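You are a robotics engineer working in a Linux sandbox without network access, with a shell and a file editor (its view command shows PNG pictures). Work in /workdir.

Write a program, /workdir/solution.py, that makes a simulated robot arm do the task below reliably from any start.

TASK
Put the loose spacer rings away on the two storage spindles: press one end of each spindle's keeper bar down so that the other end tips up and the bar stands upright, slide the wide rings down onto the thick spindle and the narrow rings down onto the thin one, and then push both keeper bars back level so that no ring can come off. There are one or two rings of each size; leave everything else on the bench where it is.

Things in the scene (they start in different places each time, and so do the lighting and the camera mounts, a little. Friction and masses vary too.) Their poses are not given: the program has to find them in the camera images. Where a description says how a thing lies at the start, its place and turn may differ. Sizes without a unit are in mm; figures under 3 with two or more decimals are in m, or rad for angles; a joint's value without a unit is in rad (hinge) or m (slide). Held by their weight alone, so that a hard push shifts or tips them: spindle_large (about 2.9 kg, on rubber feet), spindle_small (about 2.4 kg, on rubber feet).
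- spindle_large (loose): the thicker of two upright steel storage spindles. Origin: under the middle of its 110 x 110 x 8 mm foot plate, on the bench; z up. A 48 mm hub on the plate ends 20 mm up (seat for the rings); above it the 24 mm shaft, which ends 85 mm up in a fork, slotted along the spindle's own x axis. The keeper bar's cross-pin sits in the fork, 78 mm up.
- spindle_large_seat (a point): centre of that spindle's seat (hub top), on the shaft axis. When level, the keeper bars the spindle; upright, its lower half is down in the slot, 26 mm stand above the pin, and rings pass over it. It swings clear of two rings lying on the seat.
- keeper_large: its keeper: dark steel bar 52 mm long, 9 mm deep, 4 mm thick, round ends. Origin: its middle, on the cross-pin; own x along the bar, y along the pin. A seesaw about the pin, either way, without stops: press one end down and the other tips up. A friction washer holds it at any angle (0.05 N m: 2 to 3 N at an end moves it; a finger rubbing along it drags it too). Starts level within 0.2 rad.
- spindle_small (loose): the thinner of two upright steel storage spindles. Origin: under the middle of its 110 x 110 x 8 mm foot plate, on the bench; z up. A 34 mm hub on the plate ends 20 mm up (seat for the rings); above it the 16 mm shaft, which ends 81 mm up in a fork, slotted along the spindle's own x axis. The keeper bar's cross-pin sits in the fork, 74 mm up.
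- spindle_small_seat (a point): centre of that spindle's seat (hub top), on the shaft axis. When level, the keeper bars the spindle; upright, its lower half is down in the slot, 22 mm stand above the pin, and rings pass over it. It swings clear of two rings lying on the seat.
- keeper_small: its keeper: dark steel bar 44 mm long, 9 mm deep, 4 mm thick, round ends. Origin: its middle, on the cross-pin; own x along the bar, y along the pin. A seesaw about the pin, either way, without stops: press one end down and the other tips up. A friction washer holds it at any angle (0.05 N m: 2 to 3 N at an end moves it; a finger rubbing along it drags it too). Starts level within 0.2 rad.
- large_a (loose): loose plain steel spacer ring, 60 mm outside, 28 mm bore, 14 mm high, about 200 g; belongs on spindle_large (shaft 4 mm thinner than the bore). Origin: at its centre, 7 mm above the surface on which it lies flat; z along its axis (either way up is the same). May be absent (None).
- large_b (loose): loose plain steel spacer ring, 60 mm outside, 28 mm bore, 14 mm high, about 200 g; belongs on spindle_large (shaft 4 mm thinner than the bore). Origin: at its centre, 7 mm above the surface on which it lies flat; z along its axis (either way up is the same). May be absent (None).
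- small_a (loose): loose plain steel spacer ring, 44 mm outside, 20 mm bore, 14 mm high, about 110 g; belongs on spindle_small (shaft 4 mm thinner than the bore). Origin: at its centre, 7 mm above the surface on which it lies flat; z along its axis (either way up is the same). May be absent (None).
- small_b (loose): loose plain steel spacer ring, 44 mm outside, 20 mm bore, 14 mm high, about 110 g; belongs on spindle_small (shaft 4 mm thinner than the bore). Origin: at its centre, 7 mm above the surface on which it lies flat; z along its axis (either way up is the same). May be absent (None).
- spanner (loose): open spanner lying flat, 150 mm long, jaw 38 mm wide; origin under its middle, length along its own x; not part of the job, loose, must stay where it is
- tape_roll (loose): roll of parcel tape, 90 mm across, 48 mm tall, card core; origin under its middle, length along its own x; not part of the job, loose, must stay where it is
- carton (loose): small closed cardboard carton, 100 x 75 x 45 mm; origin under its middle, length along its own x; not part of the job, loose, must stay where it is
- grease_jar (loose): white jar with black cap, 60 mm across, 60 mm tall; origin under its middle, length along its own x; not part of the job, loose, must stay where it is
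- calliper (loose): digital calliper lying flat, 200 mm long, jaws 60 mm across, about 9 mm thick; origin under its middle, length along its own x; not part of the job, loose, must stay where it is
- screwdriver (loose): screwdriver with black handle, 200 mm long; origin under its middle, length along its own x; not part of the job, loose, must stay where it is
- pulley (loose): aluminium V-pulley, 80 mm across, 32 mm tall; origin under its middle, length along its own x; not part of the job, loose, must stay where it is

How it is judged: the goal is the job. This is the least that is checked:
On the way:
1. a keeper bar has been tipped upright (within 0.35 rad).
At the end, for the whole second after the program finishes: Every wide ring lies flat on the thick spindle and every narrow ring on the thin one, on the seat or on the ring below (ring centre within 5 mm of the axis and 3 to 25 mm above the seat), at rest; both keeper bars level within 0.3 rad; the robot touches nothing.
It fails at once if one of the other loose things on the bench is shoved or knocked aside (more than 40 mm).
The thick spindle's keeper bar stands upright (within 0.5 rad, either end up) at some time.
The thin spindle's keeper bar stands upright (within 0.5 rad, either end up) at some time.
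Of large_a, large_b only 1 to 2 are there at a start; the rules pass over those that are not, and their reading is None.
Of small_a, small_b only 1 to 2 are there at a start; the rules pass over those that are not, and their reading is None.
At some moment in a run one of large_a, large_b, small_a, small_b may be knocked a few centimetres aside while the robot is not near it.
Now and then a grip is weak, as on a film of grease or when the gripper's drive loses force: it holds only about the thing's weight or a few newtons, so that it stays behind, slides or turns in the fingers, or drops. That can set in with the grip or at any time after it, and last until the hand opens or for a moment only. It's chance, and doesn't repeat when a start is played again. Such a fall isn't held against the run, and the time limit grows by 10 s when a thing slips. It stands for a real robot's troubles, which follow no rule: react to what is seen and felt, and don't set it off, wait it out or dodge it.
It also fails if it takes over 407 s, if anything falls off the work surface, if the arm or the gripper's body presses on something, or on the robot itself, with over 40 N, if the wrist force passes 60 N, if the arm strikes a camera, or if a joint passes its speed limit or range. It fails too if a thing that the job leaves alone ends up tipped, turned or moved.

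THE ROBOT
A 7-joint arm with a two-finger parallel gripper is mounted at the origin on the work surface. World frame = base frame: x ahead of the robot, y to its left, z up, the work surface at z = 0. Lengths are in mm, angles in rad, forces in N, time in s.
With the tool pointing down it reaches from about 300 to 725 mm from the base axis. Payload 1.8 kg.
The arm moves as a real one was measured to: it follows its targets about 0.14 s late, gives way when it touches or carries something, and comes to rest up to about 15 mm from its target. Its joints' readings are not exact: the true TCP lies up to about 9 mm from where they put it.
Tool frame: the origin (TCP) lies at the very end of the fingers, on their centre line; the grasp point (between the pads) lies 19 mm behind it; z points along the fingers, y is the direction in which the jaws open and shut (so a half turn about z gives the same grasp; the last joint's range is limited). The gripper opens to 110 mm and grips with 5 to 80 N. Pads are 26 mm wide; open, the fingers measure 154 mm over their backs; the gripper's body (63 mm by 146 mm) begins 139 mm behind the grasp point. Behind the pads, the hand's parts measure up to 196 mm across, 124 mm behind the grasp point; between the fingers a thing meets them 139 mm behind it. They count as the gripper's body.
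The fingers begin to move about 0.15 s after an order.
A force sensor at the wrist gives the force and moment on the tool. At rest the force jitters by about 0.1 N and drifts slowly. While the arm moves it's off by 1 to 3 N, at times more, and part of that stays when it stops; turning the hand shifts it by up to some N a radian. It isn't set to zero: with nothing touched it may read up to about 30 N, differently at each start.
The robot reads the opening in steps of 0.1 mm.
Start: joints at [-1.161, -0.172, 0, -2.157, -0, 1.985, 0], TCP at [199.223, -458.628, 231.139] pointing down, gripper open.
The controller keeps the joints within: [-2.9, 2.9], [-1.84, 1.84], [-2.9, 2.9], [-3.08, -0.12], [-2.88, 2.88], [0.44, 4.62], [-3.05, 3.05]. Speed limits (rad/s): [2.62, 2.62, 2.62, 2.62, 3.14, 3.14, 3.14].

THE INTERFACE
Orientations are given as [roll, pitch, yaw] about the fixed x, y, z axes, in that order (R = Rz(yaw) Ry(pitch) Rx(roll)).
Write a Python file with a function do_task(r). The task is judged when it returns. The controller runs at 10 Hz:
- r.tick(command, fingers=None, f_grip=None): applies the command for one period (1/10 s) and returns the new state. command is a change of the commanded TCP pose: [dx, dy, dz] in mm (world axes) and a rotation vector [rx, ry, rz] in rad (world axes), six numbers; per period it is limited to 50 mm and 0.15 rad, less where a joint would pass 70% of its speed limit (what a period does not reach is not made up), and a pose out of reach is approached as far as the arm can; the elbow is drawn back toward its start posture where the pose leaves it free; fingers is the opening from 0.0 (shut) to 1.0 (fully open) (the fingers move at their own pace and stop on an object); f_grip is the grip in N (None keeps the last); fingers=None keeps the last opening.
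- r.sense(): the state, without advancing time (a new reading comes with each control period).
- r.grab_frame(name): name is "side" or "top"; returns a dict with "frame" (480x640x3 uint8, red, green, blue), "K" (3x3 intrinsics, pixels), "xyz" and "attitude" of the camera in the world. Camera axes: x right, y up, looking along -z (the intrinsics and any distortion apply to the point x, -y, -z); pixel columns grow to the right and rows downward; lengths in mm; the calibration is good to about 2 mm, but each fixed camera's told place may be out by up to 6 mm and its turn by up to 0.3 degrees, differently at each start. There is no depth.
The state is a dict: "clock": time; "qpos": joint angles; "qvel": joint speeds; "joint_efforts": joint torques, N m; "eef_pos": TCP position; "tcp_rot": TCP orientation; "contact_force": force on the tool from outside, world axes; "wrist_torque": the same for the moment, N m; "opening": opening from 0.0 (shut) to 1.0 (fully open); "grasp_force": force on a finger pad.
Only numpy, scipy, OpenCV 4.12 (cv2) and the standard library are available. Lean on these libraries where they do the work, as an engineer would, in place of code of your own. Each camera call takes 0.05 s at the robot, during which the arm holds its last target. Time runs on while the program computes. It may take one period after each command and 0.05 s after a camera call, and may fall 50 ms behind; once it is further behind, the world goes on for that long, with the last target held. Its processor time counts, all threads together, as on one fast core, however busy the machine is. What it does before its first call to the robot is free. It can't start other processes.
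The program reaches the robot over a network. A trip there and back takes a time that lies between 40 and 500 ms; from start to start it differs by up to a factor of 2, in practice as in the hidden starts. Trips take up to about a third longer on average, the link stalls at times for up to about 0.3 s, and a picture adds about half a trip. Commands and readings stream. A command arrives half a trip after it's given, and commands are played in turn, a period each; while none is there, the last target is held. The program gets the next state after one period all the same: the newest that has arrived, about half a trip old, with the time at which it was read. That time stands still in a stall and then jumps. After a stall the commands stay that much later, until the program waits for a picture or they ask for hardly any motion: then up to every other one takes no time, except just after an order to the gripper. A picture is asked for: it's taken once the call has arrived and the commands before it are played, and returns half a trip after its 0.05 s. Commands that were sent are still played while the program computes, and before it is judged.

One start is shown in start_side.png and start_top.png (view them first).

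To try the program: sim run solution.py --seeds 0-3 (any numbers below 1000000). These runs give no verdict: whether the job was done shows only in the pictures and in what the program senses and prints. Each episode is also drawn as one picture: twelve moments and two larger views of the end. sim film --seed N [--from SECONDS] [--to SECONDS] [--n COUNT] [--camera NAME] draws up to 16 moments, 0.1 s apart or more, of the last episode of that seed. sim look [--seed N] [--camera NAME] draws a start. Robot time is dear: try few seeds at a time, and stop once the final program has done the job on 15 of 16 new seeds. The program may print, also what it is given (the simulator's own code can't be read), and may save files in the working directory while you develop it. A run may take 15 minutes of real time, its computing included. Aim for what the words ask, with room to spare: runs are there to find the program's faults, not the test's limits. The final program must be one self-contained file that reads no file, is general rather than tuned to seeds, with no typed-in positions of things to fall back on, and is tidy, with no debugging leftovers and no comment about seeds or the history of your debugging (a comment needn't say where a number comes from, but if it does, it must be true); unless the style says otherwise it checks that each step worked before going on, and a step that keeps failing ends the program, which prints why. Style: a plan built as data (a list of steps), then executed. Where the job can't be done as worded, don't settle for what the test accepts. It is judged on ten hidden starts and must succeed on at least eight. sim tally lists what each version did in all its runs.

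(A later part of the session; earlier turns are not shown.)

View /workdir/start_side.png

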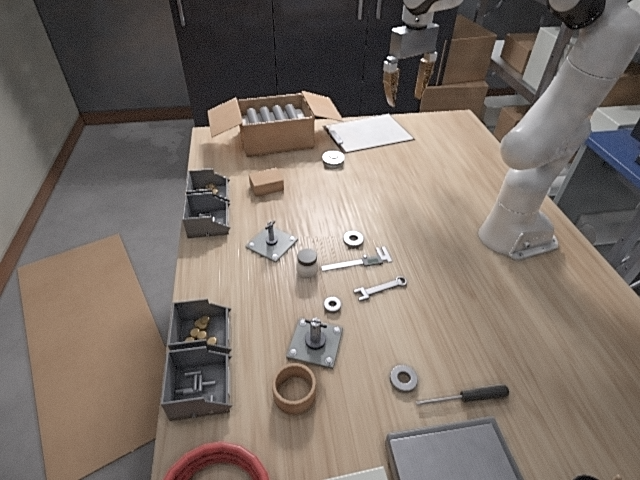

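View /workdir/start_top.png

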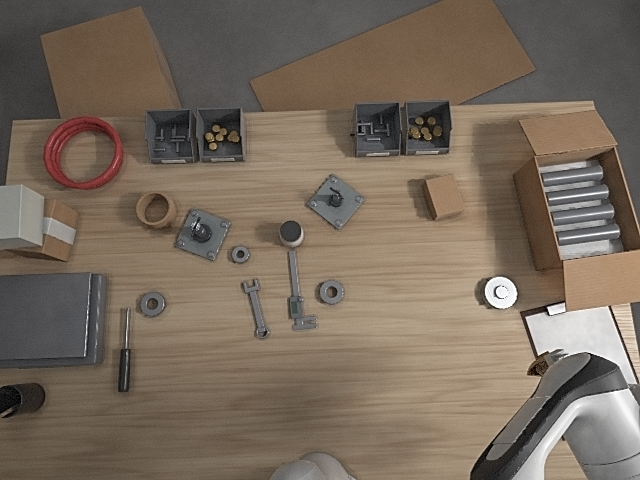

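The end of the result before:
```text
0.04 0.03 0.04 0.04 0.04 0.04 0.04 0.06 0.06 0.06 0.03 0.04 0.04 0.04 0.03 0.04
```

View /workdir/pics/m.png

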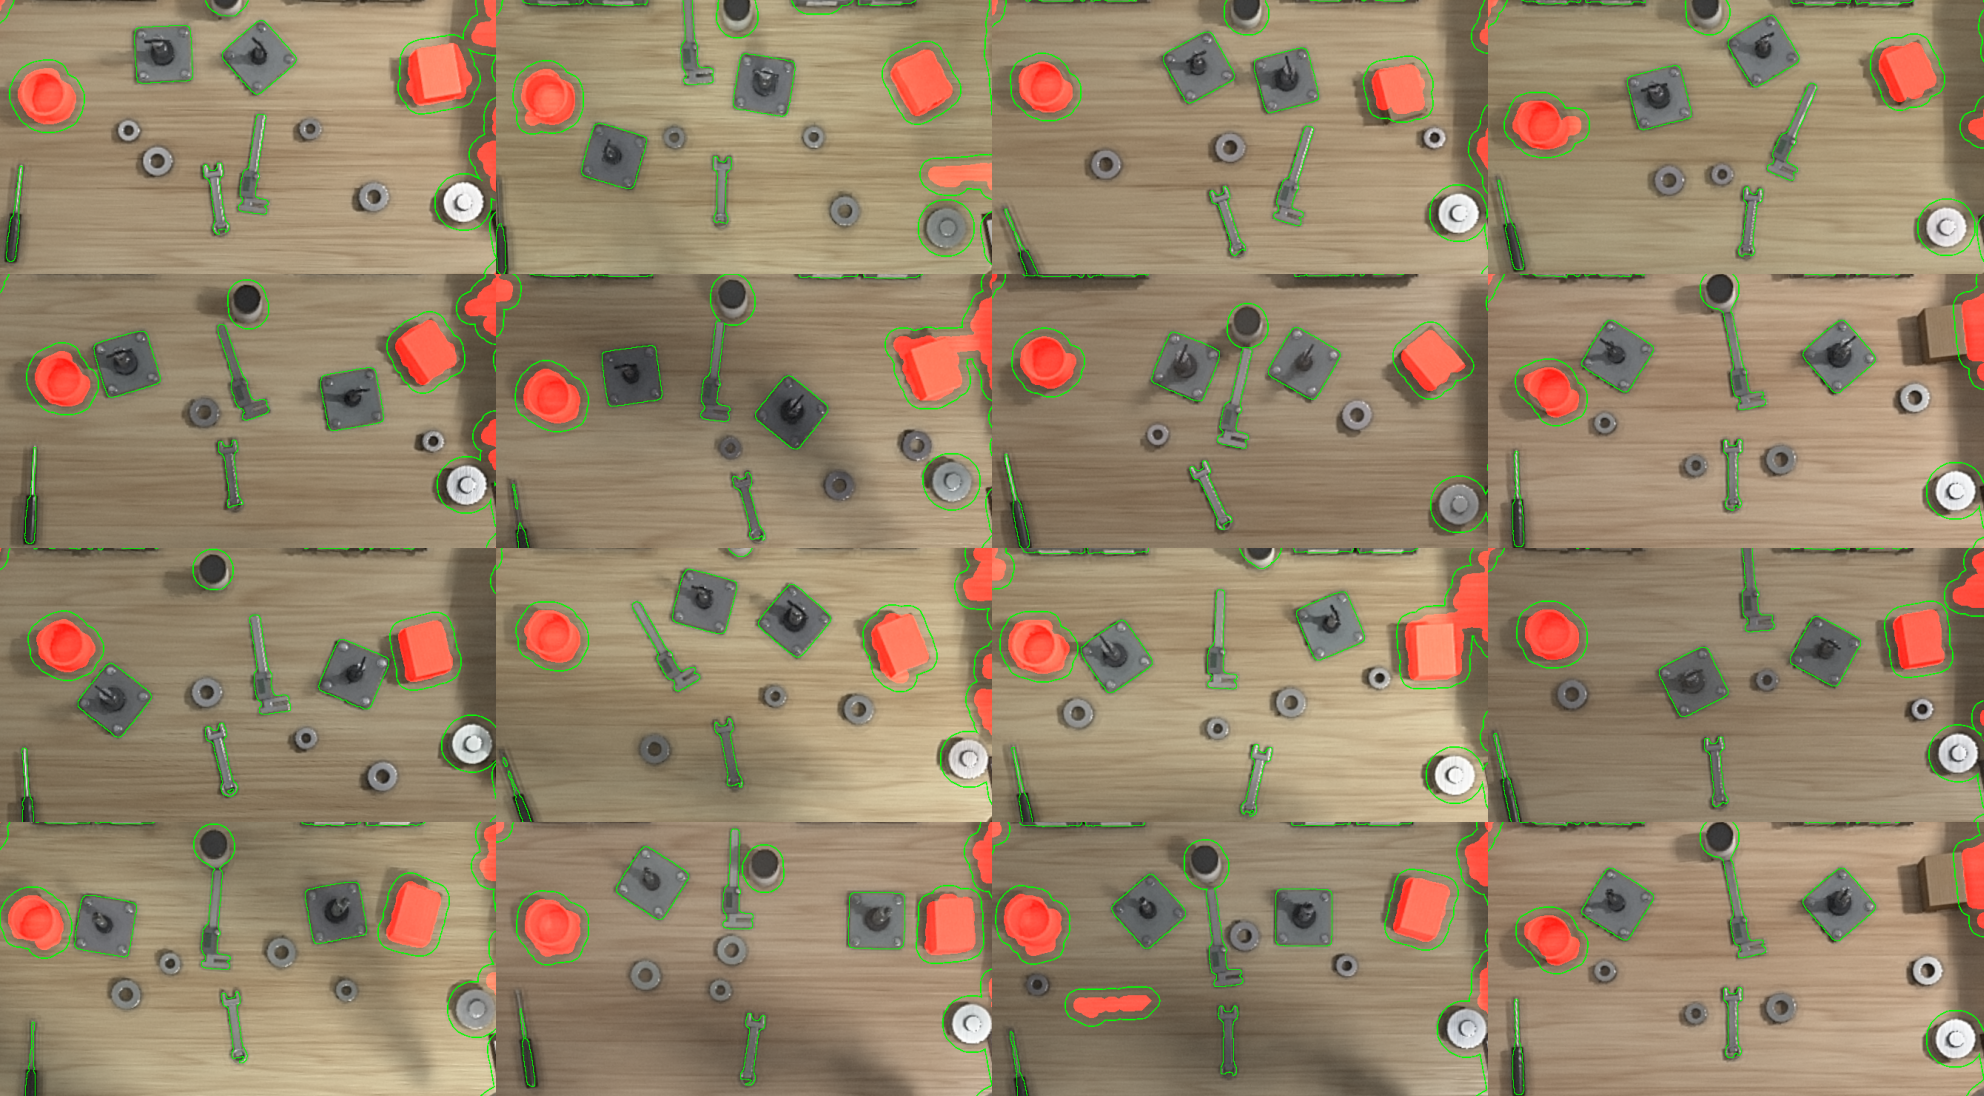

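```bash
cd /workdir && cat -n solution.py | sed -n 1,420p
```

```bash
cd /workdir && cat -n solution.py | sed -n 420,900p
```

```bash
cd /workdir && cat cardv.py ed.py u.py dev.py inj.py; sim tally
```

```text
     1	"""Put the spacer rings away on their spindles and bar them with the keepers.
     2	
     3	The top camera finds things to within about a centimetre; the last millimetres
     4	come from touch, by closing the jaws on them. Units are mm, rad and N.
     5	"""
     6	from dataclasses import dataclass
     7	
     8	import cv2
     9	import numpy as np
    10	from scipy import ndimage, optimize
    11	from scipy.spatial.transform import Rotation
    12	
    13	
    14	@dataclass(frozen=True)
    15	class Size:
    16	    """Dimensions of a spindle, its keeper bar and its rings."""
    17	    name: str
    18	    shaft: float
    19	    fork: float
    20	    pin: float
    21	    bar: float
    22	    ring: float
    23	    bore: float
    24	
    25	
    26	SIZES = (Size("wide", 24, 85, 78, 52, 60, 28), Size("narrow", 16, 81, 74, 44, 44, 20))
    27	PLATE, PLATE_TOP, SEAT, RING_HEIGHT, BAR_DEPTH = 110, 8, 20, 14, 9
    28	MAX_OPENING, PAD_WIDTH = 110, 26
    29	PAD_GIVE = 4            # the soft pads make a light grip read about this much too narrow
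    30	REACH = (280, 750)
    31	TRAVEL_Z = 130          # fingertip height that takes a ring over an upright keeper
    32	TIP_GAP = 2             # fingertips above the underside of a held ring
    33	TRIES = 5
    34	
    35	
    36	class StepFailed(Exception):
    37	    """A step's check came out wrong; the step may be tried again."""
    38	
    39	
    40	def direction(angle):
    41	    return np.array([np.cos(angle), np.sin(angle)])
    42	
    43	
    44	def azimuth(xy):
    45	    return np.arctan2(xy[1], xy[0])
    46	
    47	
    48	# ---------------------------------------------------------------- seeing
    49	
    50	class BenchView:
    51	    """The top camera's picture, mapped onto a level plane just above the bench."""
    52	    CELL = 1.5
    53	    XS, YS = np.arange(0, 820, CELL), np.arange(-720, 720, CELL)
    54	    GRID = np.stack(np.meshgrid(XS, YS, indexing="ij"), -1)
    55	    RADIUS = np.linalg.norm(GRID, axis=-1)
    56	    IN_REACH = (RADIUS > REACH[0]) & (RADIUS < REACH[1])
    57	    HEIGHT = 9
    58	
    59	    def __init__(self, shot):
    60	        self.shot = shot
    61	        rgb = self.on_plane(self.HEIGHT)
    62	        warmth = (rgb[..., 0] - rgb[..., 2]) / (rgb.sum(-1) + 10)
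    63	        wood = np.median(warmth[self.IN_REACH & (warmth > 0.04)])
    64	        self.tint = 1 - warmth / wood           # 0 on wood, 1 on steel, negative on card
    65	        self.steel = np.clip(self.tint, 0, 1)
    66	
    67	    def on_plane(self, z):
    68	        turn = Rotation.from_euler("xyz", self.shot["attitude"]).as_matrix()
    69	        to_pixels = self.shot["K"] @ np.diag([1, -1, -1]) @ turn.T
    70	        corner = np.array([self.XS[0], self.YS[0], z]) - self.shot["xyz"]
    71	        cells = np.column_stack([[0, self.CELL, 0], [self.CELL, 0, 0], corner])
    72	        return cv2.warpPerspective(self.shot["frame"].astype(np.float32), to_pixels @ cells,
    73	                                   (len(self.YS), len(self.XS)),
    74	                                   flags=cv2.INTER_LINEAR | cv2.WARP_INVERSE_MAP)
    75	
    76	    def sample(self, image, points):
    77	        cells = (np.asarray(points) - self.GRID[0, 0]) / self.CELL
    78	        return ndimage.map_coordinates(image, np.moveaxis(cells, -1, 0), order=1, mode="nearest")
    79	
    80	    def patch(self, reach):
    81	        """x and y of the cells of a filter kernel."""
    82	        n = int(reach / self.CELL) + 1
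    83	        return np.mgrid[-n:n + 1, -n:n + 1] * self.CELL
    84	
    85	    @staticmethod
    86	    def mean_over(image, mask):
    87	        return cv2.filter2D(image, -1, (mask / mask.sum()).astype(np.float32))
    88	
    89	    def peaks(self, score, least, apart):
    90	        """Places within reach where the score peaks above `least`, best first."""
    91	        above = self.IN_REACH & (score > least)
    92	        places = self.GRID[above][np.argsort(-score[above])]
    93	        found = []
    94	        while len(places):
    95	            found.append(places[0])
    96	            places = places[np.linalg.norm(places - places[0], axis=1) > apart]
    97	        return found
    98	
    99	    def plates(self):
   100	        """Centre and turn (up to quarter turns) of the two square foot plates."""
   101	        distance = np.hypot(*self.patch(95))
   102	        score = (self.mean_over(self.steel, distance < PLATE / 2)
   103	                 - self.mean_over(self.steel, (distance > 0.72 * PLATE) & (distance < 95)))
   104	        along = np.linspace(-48, 48, 25)
   105	
   106	        def outline(half):
   107	            side = half + 1j * along
   108	            return np.concatenate([side * 1j ** k for k in range(4)])
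   109	
   110	        inside = np.concatenate([outline(PLATE / 2 - d) for d in (1, 3, 5)])
   111	        outside = np.concatenate([outline(PLATE / 2 + d) for d in (1, 3, 5)])
   112	
   113	        def misfit(pose):
   114	            def mean(points):
   115	                placed = points * np.exp(1j * pose[2] / 50) + complex(*pose[:2])
   116	                return self.sample(self.steel, np.column_stack([placed.real, placed.imag])).mean()
   117	            return mean(outside) - mean(inside)
   118	
   119	        fits = []
   120	        for xy in self.peaks(score, 0.4, 90)[:6]:
   121	            start = min((np.r_[xy, 50 * a] for a in np.arange(0, np.pi / 2, 0.1)), key=misfit)
   122	            simplex = start + np.vstack([np.zeros(3), 3 * np.eye(3)])
   123	            fits.append(optimize.minimize(misfit, start, method="Nelder-Mead", options={
   124	                "initial_simplex": simplex, "xatol": 0.1, "fatol": 1e-3}))
   125	        fits.sort(key=lambda fit: fit.fun)
   126	        return [(fit.x[:2], fit.x[2] / 50) for fit in fits[:2] if fit.fun < -0.4]
   127	
   128	    def ring_score(self, size):
   129	        outer, inner = size.ring / 2, size.bore / 2
   130	        x, y = self.patch(outer + 9)
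   131	        distance = np.hypot(x, y)
   132	        face = (distance > inner + 2) & (distance < outer - 2)
   133	        quarters = [self.mean_over(self.steel, face & (x * sx > 0) & (y * sy > 0))
   134	                    for sx in (1, -1) for sy in (1, -1)]
   135	        bore = self.mean_over(self.steel, distance < inner - 4)
   136	        around = self.mean_over(self.steel, (distance > outer + 3) & (distance < outer + 9))
   137	        return np.min(quarters, 0) - 0.6 * bore - around
   138	
   139	    def rings(self, size):
   140	        """Centres of the rings of one size that lie on bare bench."""
   141	        return self.peaks(self.ring_score(size), 0.32, size.ring * 0.8)
   142	
   143	    def fallen_score(self, size, before):
   144	        """How much each place looks like a ring that was not there in the view `before`.
   145	
   146	        This needs no wood round the ring: it goes by its two circular edges.
   147	        """
   148	        height = PLATE_TOP + RING_HEIGHT - 3
   149	        now = self.on_plane(height)
   150	        change = np.abs(cv2.GaussianBlur(now - before.on_plane(height), (0, 0), 1)).max(-1)
   151	        grey = cv2.GaussianBlur(now.mean(-1), (0, 0), 1)
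   152	        gx, gy = np.gradient(grey)
   153	        strength = gx ** 2 + gy ** 2 + 4
   154	        x, y = self.patch(size.ring / 2 + 3)
   155	        distance, doubled = np.hypot(x, y), 2 * np.arctan2(y, x)
   156	        edges = 0
   157	        for radius in (size.ring / 2, size.bore / 2):
   158	            circle = np.abs(distance - radius) < 2
   159	            for field, wave in ((gx ** 2 - gy ** 2, np.cos(doubled)), (2 * gx * gy, np.sin(doubled))):
   160	                edges += cv2.filter2D(field / strength, -1, circle * wave / circle.sum()) / 2
   161	        changed = self.mean_over(np.clip(change / 12, 0, 1), distance < size.ring / 2)
   162	        face = self.mean_over(self.steel, (distance > size.bore / 2) & (distance < size.ring / 2))
   163	        return edges * changed * (face > 0.55)
   164	
   165	    def fallen_rings(self, size, before, plates):
   166	        """Centres of rings that have come to lie on or against other things."""
   167	        score = self.fallen_score(size, before)
   168	        others = [xy for other in SIZES if other != size for xy in self.rings(other)]
   169	        for xy in plates + others:
   170	            score[np.linalg.norm(self.GRID - xy, axis=-1) < 26] = 0
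   171	        return self.peaks(score, 0.45, size.ring * 0.8)
   172	
   173	    def opened(self, mask, radius):
   174	        """The parts of a mask into which a disc of this radius fits."""
   175	        disc = np.hypot(*self.patch(radius)) <= radius
   176	        return cv2.morphologyEx(mask.astype(np.uint8), cv2.MORPH_OPEN, disc.astype(np.uint8)) > 0
   177	
   178	    def card(self):
   179	        """Mask of the brown things: warmer than the wood, and not long streaks like its grain."""
   180	        warm = cv2.GaussianBlur(-self.tint, (0, 0), 2)
   181	        along_grain = np.ones((1, int(200 / self.CELL)), np.uint8)
   182	        grain = np.clip(cv2.morphologyEx(warm, cv2.MORPH_OPEN, along_grain), 0, 0.07)
   183	        blobs = self.opened(ndimage.binary_fill_holes(warm - grain > 0.11), 16)
   184	        return ndimage.binary_dilation(blobs & (warm > 0.3), iterations=int(100 / self.CELL), mask=blobs)
   185	
   186	    def clearance(self, rings, plates):
   187	        """Map of the room for the fingers, with these (centre, size) rings left out.
   188	
   189	        The fingers thicken upwards, so tall things count as nearer than they are.
   190	        """
   191	        steel = cv2.GaussianBlur(self.tint, (0, 0), 1.5) > 0.45
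   192	        for xy, size in rings:
   193	            steel &= np.linalg.norm(self.GRID - xy, axis=-1) > size.ring / 2 + 6
   194	        bulky = steel.copy()
   195	        for xy in plates:
   196	            bulky &= np.linalg.norm(self.GRID - xy, axis=-1) > 0.72 * PLATE
   197	        tall = self.opened(bulky, 22) | self.card()
   198	        low, high = (cv2.distanceTransform((~mask).astype(np.uint8), cv2.DIST_L2, 5) * self.CELL
   199	                     for mask in (steel, tall))
   200	        return np.minimum(low, high - 16)
   201	
   202	
   203	# ---------------------------------------------------------------- moving
   204	
   205	class Arm:
   206	    """Fingers-down motion to about 2 mm, on a soft arm behind a slow link.
   207	
   208	    A small alternating offset on the target (dither) keeps the joints from sticking,
   209	    so that the arm acts as a soft spring; a trim takes out its sag.
   210	    """
   211	    # The arm's geometry, stiffness and joint friction, in SI units.
   212	    LINKS = ((0, .333, 0), (0, 0, -1), (0, .316, 1), (.0825, 0, 1),     # a, d, quarter turns
   213	             (-.0825, .384, -1), (0, 0, 1), (.088, 0, 1))
   214	    TOOL = 0.3483
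   215	    TOOL_STIFFNESS = np.diag([400] * 3 + [15] * 3)
   216	    JOINT_STIFFNESS = np.diag([40, 30, 50, 25, 35, 25, 10])
   217	    FRICTION = np.array([1.3, 1.2, 0.9, 1.3, 0.75, 0.35, 0.38])
   218	    DITHER = np.array([2.5, 2.2, 2.5, 2.6, 2.5, 4.0, 1.5])      # in units of each joint's friction
   219	
   220	    def __init__(self, robot):
   221	        self.robot = robot
   222	        self.state = robot.sense()
   223	        self.goal = np.r_[self.state["eef_pos"], self.state["tcp_rot"][2]]      # x, y, z, yaw
   224	        self.home = self.goal.copy()
   225	        self.sent_pos = self.goal[:3].copy()
   226	        self.sent_rot = Rotation.from_euler("xyz", self.state["tcp_rot"])
   227	        self.trim = np.zeros(3)
   228	        self.goals, self.trims = [self.goal.copy()] * 30, [self.trim.copy()] * 30
   229	        self.states = [self.state] * 30
   230	        self.lag = 8                # periods from an order to the reading that shows it
   231	        self.fresh = True           # False while the link is stalled
   232	        self.fingers, self.grip = 1.0, 20
   233	        self.force_zero, self.snagged = self.state["contact_force"], False
   234	        self.held = None            # width of what is being carried
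   235	
   236	    def mean(self, key, count=2):
   237	        return np.mean([state[key] for state in self.states[-count:]], 0)
   238	
   239	    @property
   240	    def pos(self):
   241	        return self.mean("eef_pos")
   242	
   243	    @property
   244	    def opening(self):
   245	        return self.state["opening"] * MAX_OPENING
   246	
   247	    @property
   248	    def jaw_axis(self):
   249	        return direction(self.goal[3] - np.pi / 2)
   250	
   251	    @property
   252	    def twist(self):
   253	        """The hand's yaw relative to the arm's plane."""
   254	        return self.goal[3] - azimuth(self.goal)
   255	
   256	    def last_change_of_grip(self):
   257	        """Where the fingertips were when the pads last met or left something."""
   258	        touching = np.array([state["grasp_force"] > 2 for state in self.states[-30:]])
   259	        changes = np.flatnonzero(np.diff(touching))
   260	        index = changes[-1] - 30 if len(changes) else -2
   261	        return (self.states[index]["eef_pos"] + self.states[index + 1]["eef_pos"]) / 2
   262	
   263	    def jacobian(self):
   264	        frame, frames = np.eye(4), []
   265	        for (a, d, quarters), q in zip(self.LINKS, self.state["qpos"]):
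   266	            ca, sa, c, s = 1 - abs(quarters), quarters, np.cos(q), np.sin(q)
   267	            frame = frame @ [[c, -s, 0, a], [s * ca, c * ca, -sa, -d * sa],
   268	                             [s * sa, c * sa, ca, d * ca], [0, 0, 0, 1]]
   269	            frames.append(frame[:3])
   270	        axes, origins = np.array(frames)[:, :, 2], np.array(frames)[:, :, 3]
   271	        return np.hstack([np.cross(axes, origins[-1] + self.TOOL * axes[-1] - origins), axes]).T
   272	
   273	    def dither(self, jacobian, inverse):
   274	        """Target offset that loads every joint past its friction, to and fro."""
   275	        torques = jacobian.T @ self.TOOL_STIFFNESS + self.JOINT_STIFFNESS @ inverse
   276	        offset = np.linalg.lstsq(torques / self.FRICTION[:, None], self.DITHER, rcond=None)[0]
   277	        offset *= min(1, 0.06 / np.abs(inverse @ offset).max())
   278	        return offset * (-1) ** len(self.states)
   279	
   280	    def tick(self, trim="", dither=True):
   281	        """One period towards the goal. `trim` names the axes on which the arm is free."""
   282	        jacobian = self.jacobian()
   283	        inverse = np.linalg.pinv(jacobian)
   284	        offset = self.dither(jacobian, inverse) if dither else np.zeros(6)
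   285	        pos = self.goal[:3] + self.trim + 1000 * offset[:3]
   286	        rot = Rotation.from_rotvec(offset[3:]) * Rotation.from_euler("xyz", [np.pi, 0, self.goal[3]])
   287	        shift, turn = pos - self.sent_pos, (rot * self.sent_rot.inv()).as_rotvec()
   288	        # Stay within the controller's limits, since it would drop what exceeds them.
   289	        excess = max(1, np.linalg.norm(shift) / 49, np.linalg.norm(turn) / 0.145,
   290	                     np.abs(inverse @ np.r_[shift / 1000, turn]).max() / 0.16)
   291	        state = self.robot.tick(np.r_[shift, turn] / excess, self.fingers, self.grip)
   292	        self.sent_pos = self.sent_pos + shift / excess
   293	        self.sent_rot = Rotation.from_rotvec(turn / excess) * self.sent_rot
   294	        self.fresh = state["clock"] > self.state["clock"]
   295	        self.state = state
   296	        self.states.append(state)
   297	        self.goals.append(self.goal.copy())
   298	        self.trims.append(self.trim.copy())
   299	        if trim and self.fresh:
   300	            recent = self.goals[-self.lag - 7:]
   301	            moved, climb = np.ptp(recent, axis=0), np.abs(np.diff(recent, axis=0)[:, 2]).max()
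   302	            steady = [max(moved[:2]) < 3 and moved[3] < 0.05 and climb < 8] * 2 + [moved[2] < 3]
   303	            free = np.array([axis in trim for axis in "xyz"]) & steady
   304	            trimmed = np.mean(self.trims[-self.lag - 4:-self.lag + 1], axis=0)
   305	            self.trim += 0.35 * free * (trimmed + self.goal[:3] - self.pos - self.trim)
   306	            self.trim = np.clip(self.trim, -8, 8)
   307	        self.watch()
   308	
   309	    def watch(self):
   310	        """Break off the step when the hand snags or loses what it carries."""
   311	        force = self.mean("contact_force") - self.force_zero
   312	        was_snagged, self.snagged = self.snagged, np.hypot(*force[:2]) > 20 or not -18 < force[2] < 35
   313	        if self.snagged and not was_snagged:
   314	            raise StepFailed("the hand has caught on something")
   315	        if self.held and self.opening < self.held - 13:
   316	            self.held = None
   317	            raise StepFailed("the ring slipped out of the fingers")
   318	
   319	    def wait(self, periods):
   320	        for _ in range(periods):
   321	            self.tick()
   322	
   323	    def settle(self, tolerance):
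   324	        """Wait until the fingertips stay at the goal."""
   325	        good = 0
   326	        for period in range(50):
   327	            self.tick("xyz")
   328	            error = np.linalg.norm(self.pos - self.goal[:3])
   329	            good = good + self.fresh if error < tolerance else 0
   330	            if good >= 3 and period >= self.lag - 2:
   331	                return
   332	        if error > tolerance + 3:
   333	            raise StepFailed("the arm did not reach its goal")
   334	
   335	    def move(self, xy=None, z=None, yaw=None, speed=300):
   336	        """Move the goal smoothly, on an arc about the base."""
   337	        def polar(pose):
   338	            return np.array([np.hypot(*pose[:2]), azimuth(pose), pose[2], pose[3]])
   339	
   340	        end = self.goal.copy()
   341	        for part, value in ((slice(0, 2), xy), (2, z), (3, yaw)):
   342	            if value is not None:
   343	                end[part] = value
   344	        start = polar(self.goal)
   345	        change = polar(end) - start
   346	        length = np.linalg.norm(change[:3] * [1, start[0] + change[0] / 2, 1])
   347	        turn = max(abs(change[1]), abs(change[3]), abs(change[3] - change[1]) / 1.4)
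   348	        gentle = length < 120
   349	        periods = 1 + int(max(10 * length / speed, turn / (0.065 if gentle else 0.085),
   350	                              np.sqrt(length)))
   351	        for share in 0.5 - 0.5 * np.cos(np.pi * np.arange(1, periods + 1) / periods):
   352	            radius, angle, height, heading = start + share * change
   353	            self.goal = np.r_[radius * direction(angle), height, heading]
   354	            self.tick(dither=gentle)
   355	        if length > 200:            # a long move shows how late the readings are
   356	            seen = np.array([state["eef_pos"] for state in self.states[-periods // 2:]])
   357	            goals = np.array(self.goals)[:, :3]
   358	            self.lag = 1 + min(range(2, 15), key=lambda lag: np.abs(
   359	                seen - goals[-len(seen) - lag:-lag]).sum())
   360	
   361	    def yaw_for(self, xy, jaw_angle, period=np.pi):
   362	        """The yaw that puts the jaws along jaw_angle with little turning and room to spare."""
   363	        wanted = azimuth(xy) + np.clip(self.twist / 2, -0.6, 0.6)
   364	        return wanted + (jaw_angle + np.pi / 2 - wanted + period / 2) % period - period / 2
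   365	
   366	    def travel(self, xy, yaw, gap=None):
   367	        """Rise clear of everything, only then set the jaws to `gap`, and go over to xy."""
   368	        if self.goal[2] < TRAVEL_Z - 5:
   369	            self.move(z=TRAVEL_Z)
   370	            self.wait(3)
   371	        if gap is not None:
   372	            self.jaws(gap)
   373	        self.move(xy, TRAVEL_Z, yaw, speed=320)
   374	
   375	    def jaws(self, width, grip=20):
   376	        self.fingers, self.grip = float(np.clip(width / MAX_OPENING, 0, 1)), grip
   377	
   378	    def close_on(self, grip):
   379	        """Close the jaws, letting them centre the hand on the thing. Returns its width."""
   380	        start = self.opening
   381	        self.jaws(0, grip)
   382	        for period in range(60):
   383	            self.tick()
   384	            if period >= self.lag:
   385	                off = (self.pos - self.goal[:3])[:2] @ self.jaw_axis
   386	                self.goal[:2] += 0.6 * off * self.jaw_axis
   387	                widths = [state["opening"] * MAX_OPENING for state in self.states[-5:]]
   388	                shut = self.opening < start - 2 and (self.state["grasp_force"] > 1 or self.opening < 2)
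   389	                waited = self.state["clock"] - self.states[-5]["clock"] > 0.3
   390	                if shut and waited and np.ptp(widths) < 0.35:
   391	                    break
   392	        return self.opening
   393	
   394	    def release(self, width):
   395	        self.held = None
   396	        self.jaws(width, self.grip)
   397	        for _ in range(25):
   398	            self.tick()
   399	            if self.opening > width - 2:
   400	                return
   401	        raise StepFailed("the jaws did not open")
   402	
   403	    def lower(self, floor, speed=15, force=3.5, trim_above=-np.inf):
   404	        """Go down until something resists (returns that height) or to `floor` (None)."""
   405	        zero = self.mean("contact_force", 4)[2]
   406	        for _ in range(150):
   407	            if self.fresh:
   408	                self.goal[2] = max(self.goal[2] - speed / 10, floor - 2 * force - 4)
   409	            push = self.mean("contact_force")[2] - zero
   410	            self.tick("xy" if self.pos[2] > trim_above and push < 1.5 else "")
   411	            height = self.pos[2]
   412	            sinking = self.mean("eef_pos", 4)[2] - height
   413	            if push > force and (sinking < 0.025 * speed or push > force + 6):
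   414	                self.goal[2] = height - 1
   415	                return height
   416	            if height < floor:
   417	                self.goal[2] = floor
   418	                return None
   419	        raise StepFailed("the arm neither went down nor met anything")
   420
```

```text
   420	
   421	
   422	# ---------------------------------------------------------------- the job
   423	
   424	@dataclass
   425	class Spindle:
   426	    seen: np.ndarray            # centre of the plate as the camera has it
   427	    angle: float                # of a side of the plate; once gauged, of the keeper bar
   428	    xy: np.ndarray = None       # axis as the arm's own readings have it
   429	    base: float = 0.0           # height of the bench there, in the same readings
   430	    size: Size = None
   431	    rings: int = 0              # known to lie on the seat
   432	    disturbed: bool = False     # a ring may have hit it or fallen onto it
   433	
   434	
   435	class Job:
   436	    def __init__(self, robot):
   437	        self.robot, self.arm = robot, Arm(robot)
   438	        self.first_view = None      # the bench at the start
   439	        self.first_room = None      # its clearance map, rings left out
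   440	        self.attempt = 0            # failures of the current step so far
   441	        self.spindles = []
   442	        self.counts = {}            # rings of each size
   443	        self.free_spot = None       # bare bench near the ring in hand
   444	        self.offsets = []           # (place, arm's reading minus camera's) where both are known
   445	
   446	    @property
   447	    def plates(self):
   448	        return [spindle.seen for spindle in self.spindles]
   449	
   450	    def look(self):
   451	        """Swing the arm out of the camera's way and take a picture."""
   452	        arm = self.arm
   453	        if np.linalg.norm(arm.goal[:2] - arm.home[:2]) > 1:
   454	            arm.travel(arm.home[:2], arm.home[3])
   455	            for _ in range(2):
   456	                arm.tick(dither=False)
   457	        return BenchView(self.robot.grab_frame("top"))
   458	
   459	    def to_arm(self, seen):
   460	        """Where the arm will meet a place that the camera saw: x, y and bench height."""
   461	        if not self.offsets:
   462	            return np.r_[seen, 0]
   463	        weights = [1 / (np.sum((place - seen) ** 2) + 60 ** 2) for place, _ in self.offsets]
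   464	        return np.r_[seen, 0] + np.average([o for _, o in self.offsets], axis=0, weights=weights)
   465	
   466	    def survey(self):
   467	        """Find the spindles and count the rings."""
   468	        view = self.first_view = self.look()
   469	        self.spindles = [Spindle(*plate) for plate in view.plates()]
   470	        self.spindles.sort(key=lambda spindle: azimuth(spindle.seen))
   471	        rings = {size: view.rings(size) for size in SIZES}
   472	        self.counts = {size: len(rings[size]) for size in SIZES}
   473	        self.first_room = view.clearance([(xy, size) for size in SIZES for xy in rings[size]],
   474	                                         self.plates)
   475	        if len(self.spindles) != 2 or not all(1 <= n <= 2 for n in self.counts.values()):
   476	            raise StepFailed(f"saw {len(self.spindles)} spindles and "
   477	                             f"{list(self.counts.values())} wide and narrow rings")
   478	
   479	    # ---- spindles and keepers
   480	
   481	    def caliper(self, spindle, angle, z, gap, grip=5, locate=True):
   482	        """Close the jaws across the spindle: gives a width and corrects its place."""
   483	        arm = self.arm
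   484	        arm.jaws(gap)
   485	        arm.move(spindle.xy, spindle.base + z, arm.yaw_for(spindle.xy, angle))
   486	        arm.settle(3.5)
   487	        width = arm.close_on(grip)
   488	        if locate and width > 2:
   489	            spindle.xy = spindle.xy + ((arm.pos[:2] - spindle.xy) @ arm.jaw_axis) * arm.jaw_axis
   490	        arm.release(gap)
   491	        return width
   492	
   493	    def gauge(self, spindle):
   494	        """Find the axis, the size and the bar's direction from the widths along the plate's sides."""
   495	        arm = self.arm
   496	        if spindle.xy is None:
   497	            place = self.to_arm(spindle.seen)
   498	            spindle.xy, spindle.base = place[:2], place[2]
   499	        yaw = arm.yaw_for(spindle.xy, spindle.angle, np.pi / 2)
   500	        angles = [yaw + np.pi / 2, yaw]
   501	        arm.travel(spindle.xy, yaw, gap=96)
   502	        arm.settle(6)
   503	        widths = [0, 0]
   504	        for turn in range(4):
   505	            widths[turn % 2] = self.caliper(spindle, angles[turn % 2], 64, 96)
   506	            for size in SIZES:
   507	                if 0.55 < min(widths) / size.shaft < 1 and abs(max(widths) + PAD_GIVE + 1 - size.bar) < 3:
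   508	                    spindle.size, spindle.angle = size, angles[np.argmax(widths)]
   509	                    return
   510	        raise StepFailed(f"widths {np.round(widths, 1)} fit neither spindle")
   511	
   512	    def press_both_ends(self, spindle):
   513	        """Rest a fingertip on the bar either side of the fork. Returns the height of the stop.
   514	
   515	        The press is light, because the thin tips dig in and snag under a hard one.
   516	        """
   517	        arm, size = self.arm, spindle.size
   518	        arm.jaws(size.bar - 16)
   519	        arm.move(spindle.xy, yaw=arm.yaw_for(spindle.xy, spindle.angle))
   520	        arm.settle(1.5)
   521	        return arm.lower(spindle.base + size.pin - 10, speed=11, force=4.5)
   522	
   523	    def find_height(self, spindle):
   524	        """Level the bar, which also tells how high the arm reads here."""
   525	        arm, size = self.arm, spindle.size
   526	        arm.move(z=spindle.base + size.fork + 13)
   527	        arm.wait(3)
   528	        stop = self.press_both_ends(spindle)
   529	        if stop is None:
   530	            raise StepFailed("the fingers missed the keeper bar")
   531	        spindle.base = stop - size.pin - BAR_DEPTH / 2
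   532	        self.offsets.append((spindle.seen, np.r_[spindle.xy - spindle.seen, spindle.base]))
   533	        arm.move(z=stop + 6)
   534	
   535	    def raise_keeper(self, spindle):
   536	        """Press one end down into the slot, then pinch the other end upright."""
   537	        arm, size = self.arm, spindle.size
   538	        axis, low = direction(spindle.angle), size.pin - size.bar / 2
   539	        near, far = size.shaft / 2 + 4, size.bar / 2 + 8        # the pads, from the axis
   540	        arm.jaws(near + far)
   541	        arm.move(spindle.xy + axis * (near - far) / 2, spindle.base + size.fork + 5)
   542	        arm.settle(1.5)
   543	        pin = spindle.base + size.pin
   544	        if arm.lower(pin - 6, speed=20, force=8, trim_above=pin + 5) is not None:
   545	            raise StepFailed("the keeper bar did not give way")
   546	        arm.move(arm.goal[:2] - 4 * axis, spindle.base + low, speed=20)
   547	        arm.wait(4)
   548	        self.caliper(spindle, spindle.angle, low, size.bar - 4, grip=8)
   549	        if not self.pinch_upright(spindle):
   550	            raise StepFailed("the keeper bar is not upright")
   551	
   552	    def pinch_upright(self, spindle):
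   553	        """Pinch the bar above the fork. True if it stands flat between the pads."""
   554	        size = spindle.size
   555	        width = self.caliper(spindle, spindle.angle, size.fork + 3, size.bar - 4, grip=10, locate=False)
   556	        return 2 < width < BAR_DEPTH
   557	
   558	    def level_keeper(self, spindle):
   559	        """Push the upright bar over, press it level and check its span."""
   560	        arm, size = self.arm, spindle.size
   561	        axis, radius = direction(spindle.angle), size.shaft / 2
   562	        fork, level = spindle.base + size.fork, spindle.base + size.pin + BAR_DEPTH / 2
   563	        arm.travel(spindle.xy - 20 * axis, arm.yaw_for(spindle.xy, spindle.angle), gap=0)
   564	        arm.settle(5)
   565	        arm.move(z=fork + 3, speed=80)
   566	        arm.settle(2)
   567	        arm.move(spindle.xy + axis * (radius + 12), speed=35)       # well past, as the arm yields
   568	        for _ in range(20):
   569	            arm.tick()
   570	            if (arm.pos[:2] - spindle.xy) @ axis > radius:
   571	                break
   572	        arm.move(spindle.xy + axis * (radius + 4))
   573	        arm.lower(level + 3, speed=11, force=6, trim_above=np.inf)
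   574	        arm.move(z=fork + 9)
   575	        arm.wait(4)
   576	        stop = self.press_both_ends(spindle)
   577	        if stop is None or not -5.5 < stop - level < 3:
   578	            raise StepFailed("the fingers did not come to rest on both ends of the keeper bar")
   579	        arm.move(z=fork + 6)
   580	        arm.wait(3)
   581	        arm.release(size.bar + 20)
   582	        span = self.caliper(spindle, spindle.angle, size.pin - 10, size.bar + 20)
   583	        if span < size.bar - PAD_GIVE - 2.7:
   584	            raise StepFailed(f"the keeper bar is not level (span {span:.1f} mm)")
   585	
   586	    # ---- rings
   587	
   588	    def feel_for_bench(self, bench, highest, gap=TIP_GAP):
   589	        """Lower the hand until it stops, then hold it just clear. Returns where it stopped."""
   590	        arm = self.arm
   591	        stop = arm.lower(bench - 12, speed=18)
   592	        if stop is None or stop > bench + highest:
   593	            raise StepFailed("the fingers did not come down to the bench")
   594	        arm.goal[2] = stop + gap
   595	        arm.wait(3)
   596	        return stop
   597	
   598	    def put_down(self):
   599	        """Set the held ring on the free spot, still in the jaws."""
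   600	        arm, bench = self.arm, self.free_spot[2]
   601	        arm.move(self.free_spot[:2], speed=200)
   602	        arm.move(z=bench + 24, speed=80)
   603	        arm.settle(3)
   604	        return self.feel_for_bench(bench, RING_HEIGHT + 6, gap=0)
   605	
   606	    def grasp(self, size, grip):
   607	        width = self.arm.close_on(grip)
   608	        if not size.ring - 11 < width < size.ring:
   609	            raise StepFailed(f"the jaws closed to {width:.1f} mm, not on a {size.name} ring")
   610	        self.arm.held = size.ring
   611	
   612	    def pick(self, view, seen, size):
   613	        """Take a ring, centred by two grasps a quarter turn apart.
   614	
   615	        Returns how far its centre still lies from the hand's, along the pads.
   616	        """
   617	        arm, radius = self.arm, size.ring / 2
   618	        room = np.minimum(view.clearance([(seen, size)], self.plates), self.first_room)
   619	        footprint = np.array([(side * (radius + out), across * PAD_WIDTH / 2) for side in (1, -1)
   620	                              for out in (5, 11, 17) for across in np.linspace(-1, 1, 5)])
   621	
   622	        def merit(angle):
   623	            points = seen + footprint @ [direction(angle), direction(angle + np.pi / 2)]
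   624	            gaps = np.minimum(view.sample(room, points), 18)
   625	            shafts = min(np.linalg.norm(points - plate, axis=1).min() for plate in self.plates)
   626	            twist = abs(arm.yaw_for(seen, angle) - azimuth(seen))
   627	            return gaps.min() + 0.3 * gaps.mean() + min(shafts, 50) - twist
   628	
   629	        angle = max(np.arange(0, np.pi, np.pi / 24), key=merit)
   630	        *xy, bench = self.to_arm(seen)
   631	        by_plate = any(np.linalg.norm(seen - plate) < 0.7 * PLATE for plate in self.plates)
   632	        cramped = view.sample(room, [seen])[0] < radius + 28
   633	        free = view.GRID[(room > radius + 36) & (view.RADIUS > 380) & (view.RADIUS < 650)]
   634	        self.free_spot = self.to_arm(free[np.linalg.norm(free - seen, axis=1).argmin()])
   635	
   636	        arm.travel(xy, arm.yaw_for(seen, angle), gap=size.ring + 18)
   637	        arm.move(z=bench + RING_HEIGHT + (22 if by_plate else 14), speed=80)
   638	        arm.settle(2.5)
   639	        stop = self.feel_for_bench(bench, 5 + (PLATE_TOP if by_plate else min(self.attempt, 4)))
   640	        self.grasp(size, 25)
   641	        if cramped:
   642	            far = np.linalg.norm(self.free_spot[:2] - xy) > 30
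   643	            arm.move(z=TRAVEL_Z if far else stop + 20)
   644	            stop = self.put_down()
   645	        arm.release(size.ring + 22)
   646	        centre = arm.last_change_of_grip()[:2]
   647	        arm.goal[2] = stop + TIP_GAP + 2
   648	        arm.move(centre, yaw=arm.goal[3] - np.copysign(np.pi / 2, arm.twist))
   649	        arm.goal[2] = stop + TIP_GAP
   650	        arm.settle(2.0)
   651	        if cramped:
   652	            self.feel_for_bench(self.free_spot[2], 7)
   653	        self.grasp(size, 50)
   654	        return (centre - arm.last_change_of_grip()[:2]) @ direction(arm.goal[3])
   655	
   656	    def search(self, stop):
   657	        """Circle with the ring pressed lightly on the shaft. True once it slides on."""
   658	        arm = self.arm
   659	        centre = arm.goal[:2].copy()
   660	        arm.goal[2] = stop - 6
   661	        for period in range(90):
   662	            arm.goal[:2] = centre + min(1.5 + period / 12, 7) * direction(period * 0.3)
   663	            arm.tick()
   664	            if arm.pos[2] < stop - 3.5:
   665	                arm.goal[:2] = arm.pos[:2]
   666	                return True
   667	        return False
   668	
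   669	    def thread(self, spindle, off_centre):
   670	        """Slide the held ring down the spindle and let go of it."""
   671	        arm, size = self.arm, spindle.size
   672	        yaw = azimuth(spindle.xy) + arm.twist
   673	        zero = spindle.base + TIP_GAP           # hand height with the ring's underside at the bench
   674	        seated = zero + SEAT + RING_HEIGHT * spindle.rings
   675	        arm.travel(spindle.xy - off_centre * direction(yaw), yaw)
   676	        spindle.disturbed = True
   677	        arm.settle(2.5)
   678	        for _ in range(3):
   679	            stop = arm.lower(seated - 8, speed=18, trim_above=zero + size.fork)
   680	            if stop is None or stop < seated + RING_HEIGHT:
   681	                arm.goal[2] += 2
   682	                arm.release(size.ring + 14)
   683	                if stop is None or abs(stop - seated) > 5:
   684	                    raise StepFailed("the ring came to rest at an unexpected height")
   685	                spindle.rings += 1
   686	                spindle.disturbed = False
   687	                return
   688	            if stop > zero + size.fork + 6 or not self.search(stop):
   689	                break
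   690	        raise StepFailed("the ring did not go down the spindle")
   691	
   692	    def count_rings(self, spindle):
   693	        """Feel how high the stack on the seat is; centre a ring that hangs above it."""
   694	        arm, size = self.arm, spindle.size
   695	        across = spindle.angle + np.pi / 2
   696	        arm.travel(spindle.xy, arm.yaw_for(spindle.xy, across), gap=size.shaft + 12)
   697	        arm.settle(2)
   698	        stop = arm.lower(spindle.base + SEAT - 8, speed=24)
   699	        if stop is None:
   700	            raise StepFailed("the fingers did not find the seat")
   701	        count = (stop - spindle.base - SEAT) / RING_HEIGHT
   702	        arm.move(z=stop + 8)
   703	        if count > 2.4 or abs(count - round(count)) > 0.35:
   704	            arm.release(size.ring + 30)
   705	            for angle in (across, spindle.angle):
   706	                self.caliper(spindle, angle, max(stop - spindle.base - 12, SEAT + 2),
   707	                             size.ring + 30, locate=False)
   708	            raise StepFailed("a ring hangs on the spindle")
   709	        spindle.rings = round(count)
   710	
   711	    def store_ring(self, size, number):
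   712	        """See to it that `number` rings lie on the spindle of this size."""
   713	        arm = self.arm
   714	        spindle = next(spindle for spindle in self.spindles if spindle.size == size)
   715	        if spindle.disturbed:
   716	            self.count_rings(spindle)
   717	            self.caliper(spindle, spindle.angle + np.pi / 2, 62, size.bar + 20)
   718	            if spindle.rings < self.counts[size]:
   719	                arm.move(z=spindle.base + size.fork + 3, yaw=arm.yaw_for(spindle.xy, spindle.angle))
   720	                if not self.pinch_upright(spindle):
   721	                    self.raise_keeper(spindle)
   722	            spindle.disturbed = False
   723	        if spindle.rings >= number:
   724	            return
   725	        view = self.look()
   726	        rings = view.rings(size) or view.fallen_rings(size, self.first_view, self.plates)
   727	        if not rings:
   728	            spindle.disturbed = True
   729	            raise StepFailed(f"no loose {size.name} ring is in sight")
   730	        self.thread(spindle, self.pick(view, rings[0], size))
   731	
   732	    def check_bench(self):
   733	        """No ring may be left lying; one that the survey missed is stored now."""
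   734	        view = self.look()
   735	        for spindle in self.spindles:
   736	            if view.rings(spindle.size):
   737	                self.counts[spindle.size] = spindle.rings + 1
   738	                self.store_ring(spindle.size, spindle.rings + 1)
   739	                raise StepFailed(f"a {spindle.size.name} ring was still lying on the bench")
   740	
   741	    def recover(self):
   742	        """After a failed step: empty the hand and lift it clear."""
   743	        arm = self.arm
   744	        arm.goal[:3], arm.trim[:2] = arm.pos, 0
   745	        if arm.held:
   746	            try:
   747	                arm.move(z=TRAVEL_Z, speed=80)
   748	                self.put_down()
   749	            except StepFailed as reason:
   750	                print(f"putting the ring back: {reason}")
   751	        if arm.fingers == 0:
   752	            arm.release(max(arm.opening, 50) + 20)
   753	        arm.move(z=TRAVEL_Z, speed=100)
   754	        arm.wait(3)
   755	
   756	    def withdraw(self):
   757	        self.arm.travel(self.arm.home[:2], self.arm.home[3])
   758	        self.arm.settle(10)
   759	
   760	    def plan(self):
   761	        steps = []
   762	        for number, spindle in enumerate(self.spindles, 1):
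   763	            steps += [(f"gauge spindle {number}", self.gauge, spindle),
   764	                      (f"find the height of spindle {number}", self.find_height, spindle),
   765	                      (f"raise keeper {number}", self.raise_keeper, spindle)]
   766	        for size in SIZES:
   767	            steps += [(f"store {size.name} ring {number}", self.store_ring, size, number)
   768	                      for number in range(1, self.counts[size] + 1)]
   769	        steps.append(("check the bench", self.check_bench))
   770	        for number, spindle in enumerate(self.spindles, 1):
   771	            steps.append((f"level keeper {number}", self.level_keeper, spindle))
   772	        return steps + [("withdraw", self.withdraw)]
   773	
   774	    def execute(self, steps):
   775	        """Run the steps in order, repeating one that fails. True if all of them worked."""
   776	        for name, action, *arguments in steps:
   777	            for self.attempt in range(TRIES):
   778	                try:
   779	                    if self.attempt:
   780	                        self.recover()
   781	                    action(*arguments)
   782	                    break
   783	                except StepFailed as reason:
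   784	                    print(f"{self.arm.state['clock']:5.1f} s  {name}: {reason}")
   785	            else:
   786	                print(f"stopping: '{name}' failed {TRIES} times")
   787	                return False
   788	            print(f"{self.arm.state['clock']:5.1f} s  {name}: done")
   789	        return True
   790	
   791	
   792	def do_task(r):
   793	    job = Job(r)
   794	    if job.execute([("survey the bench", job.survey)]):
   795	        job.execute(job.plan())
```

```text
from u import *
import solution as S,time,glob
ims=[]
fr=[load(i)['top'][0] for i in range(12)]+[pickle.load(open('logs/%s.pkl'%n,'rb'))[1][1][2] for n in ('310472','325171','322039','287680')]
for f in fr:
    v=S.BenchView(f); room=v.clearance([(p,z) for z in S.SIZES for p in v.rings(z)],[p for p,a in v.plates()]); t=time.time(); c=v.card(); print(round(time.time()-t,2),end=' ')
    im=v.on_plane(9).clip(0,255).astype(np.uint8)
    im[c,0]=255; im[(room>0)&(room<2.5)]=(0,255,0)
    ims.append(cv2.resize(im[170:540,130:800][::-1,::-1],None,fx=.74,fy=.74,interpolation=cv2.INTER_AREA))
save('m',np.vstack([np.hstack(ims[i:i+4]) for i in range(0,16,4)]))
s=open('/workdir/solution.py').read()
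def R(a,b):
    global s
    assert s.count(a)==1,(s.count(a),a)
    s=s.replace(a,b)
def B(a,b,new):
    "replace from the start of a up to the start of b"
    global s
    assert s.count(a)==1,(s.count(a),a)
    i=s.index(a); j=s.index(b,i); s=s[:i]+new+s[j:]
def W(): open('/workdir/solution.py','w').write(s); compile(s,'s','exec')
import numpy as np, pickle, cv2
from scipy.spatial.transform import Rotation as Rot
def load(i): return pickle.load(open('/workdir/data/c%02d.pkl'%i,'rb'))
def proj(f,P):
    R=Rot.from_euler('xyz',f['attitude']).as_matrix()
    q=(np.asarray(P,float)-f['xyz'])@R
    K=f['K']
    return np.stack([K[0,2]+K[0,0]*q[...,0]/-q[...,2],K[1,2]+K[1,1]*q[...,1]/q[...,2]],-1)
def rect(f,img,x0,x1,y0,y1,z,s):
    X,Y=np.meshgrid(np.arange(x1,x0,-s),np.arange(y1,y0,-s),indexing='ij')
    uv=proj(f,np.stack([X,Y,X*0+z],-1)).astype(np.float32)
    return cv2.remap(img,uv[...,0],uv[...,1],cv2.INTER_CUBIC)
def avg(fs): return np.mean([f['frame'] for f in fs],0).astype(np.uint8)
def save(n,im): cv2.imwrite('/workdir/pics/'+n+'.png',im[...,::-1])
DH=[(0,333,0),(0,0,-np.pi/2),(0,316,np.pi/2),(82.5,0,np.pi/2),(-82.5,384,-np.pi/2),(0,0,np.pi/2),(88,0,np.pi/2)]
def frames(q):
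    T=np.eye(4);o=[]
    for (a,d,al),t in zip(DH,q):
        ca,sa,c,s=np.cos(al),np.sin(al),np.cos(t),np.sin(t)
        T=T@np.array([[c,-s,0,a],[s*ca,c*ca,-sa,-d*sa],[s*sa,c*sa,ca,d*ca],[0,0,0,1]]);o.append(T)
    return o
def jac(q):
    T=frames(q); p=T[-1][:3,3]+348.3*T[-1][:3,2]
    return np.array([np.r_[np.cross(t[:3,2],p-t[:3,3])/1000,t[:3,2]] for t in T]).T
import pickle, os, traceback, numpy as np, sys, types, time
M=types.ModuleType('sol'); sys.modules['sol']=M
exec(compile(open('/workdir/solution.py').read(),'solution.py','exec'),M.__dict__)
def do_task(r):
    L=[];F=[];A=[]
    init=M.Arm.__init__
    def i2(self,rb): init(self,rb); A.append(self)
    M.Arm.__init__=i2
    class W:
        def sense(s): return r.sense()
        def tick(s,c,g=None,f=None):
            st=r.tick(c,g,f); a=A[0]
            fr=sys._getframe(1); n=[]
            while fr and len(n)<5: n.append(fr.f_code.co_name); fr=fr.f_back
            L.append(dict(st,goal=a.goal.copy(),trim=a.trim.copy(),g=g,fn='<'.join(n[1:4]))); return st
        def grab_frame(s,n):
            f=r.grab_frame(n); F.append((len(L),n,f)); return f
    try: M.do_task(W())
    except Exception: traceback.print_exc(file=sys.stdout)
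    finally:
        M.Arm.__init__=init
        os.makedirs('/workdir/logs',exist_ok=True)
        n='/workdir/logs/%d.pkl'%int(F[0][2]['xyz'][0]*1000); pickle.dump((L,F),open(n,'wb')); print(n)
import pickle, os, traceback, numpy as np, sys, types, time
M=types.ModuleType('sol'); sys.modules['sol']=M
exec(compile(open('/workdir/solution.py').read(),'solution.py','exec'),M.__dict__)
TH=M.Job.thread
def do_task(r):
    drops=[]
    def th(self,sp,off):
        if not hasattr(self,'drops'):
            k=int(abs(sp.seen[0]))%3; self.drops=list(DROPS[k])
        d=self.drops.pop(0) if self.drops else None
        if d is None: return TH(self,sp,off)
        a=self.arm; print('DROP',d,sp.size.name)
        a.travel(sp.xy+d,M.azimuth(sp.xy)+a.twist); sp.disturbed=True; a.settle(3)
        h=a.held; a.jaws(h+14); a.wait(5); a.jaws(0,50); a.wait(30)
    M.Job.thread=th
    try: do_task2(r)
    finally: M.Job.thread=TH
DROPS=[[(0,9),None,(-40,0)],[(0,9),None,(-40,0)],[(0,9),None,(-40,0)]]
def do_task2(r):
    L=[];F=[];A=[]
    init=M.Arm.__init__
    def i2(self,rb): init(self,rb); A.append(self)
    M.Arm.__init__=i2
    class W:
        def sense(s): return r.sense()
        def tick(s,c,g=None,f=None):
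            st=r.tick(c,g,f); a=A[0]
            fr=sys._getframe(1); n=[]
            while fr and len(n)<5: n.append(fr.f_code.co_name); fr=fr.f_back
            L.append(dict(st,goal=a.goal.copy(),trim=a.trim.copy(),g=g,fn='<'.join(n[1:4]))); return st
        def grab_frame(s,n):
            f=r.grab_frame(n); F.append((len(L),n,f)); return f
    try: M.do_task(W())
    except Exception: traceback.print_exc(file=sys.stdout)
    finally:
        M.Arm.__init__=init
        os.makedirs('/workdir/logs',exist_ok=True)
        n='/workdir/logs/%d.pkl'%int(F[0][2]['xyz'][0]*1000); pickle.dump((L,F),open(n,'wb')); print(n)
version 1, cap.py: 12 runs, on seeds 0-11; peak wrist force 0 N, highest fall 0 mm, largest shift of a thing to be left alone 0 mm
version 2, exp1.py: 1 runs, on seeds 6; peak wrist force 17 N, highest fall 0 mm, largest shift of a thing to be left alone 0 mm
version 3, exp2.py: 1 runs, on seeds 3; peak wrist force 2 N, highest fall 0 mm, largest shift of a thing to be left alone 0 mm
version 4, dev.py: 17 runs, on seeds 0-6,11-14; peak wrist force 30 N, highest fall 80 mm, largest shift of a thing to be left alone 168 mm
version 5, exp3.py: 1 runs, on seeds 0; peak wrist force 12 N, highest fall 0 mm, largest shift of a thing to be left alone 0 mm
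version 6, exp4.py: 1 runs, on seeds 0; peak wrist force 3 N, highest fall 0 mm, largest shift of a thing to be left alone 0 mm
version 7, exp5.py: 1 runs, on seeds 0; peak wrist force 11 N, highest fall 0 mm, largest shift of a thing to be left alone 0 mm
version 8, inj.py: 4 runs, on seeds 7-10; peak wrist force 20 N, highest fall 82 mm, largest shift of a thing to be left alone 31 mm
The program as it stands hasn't run.
```

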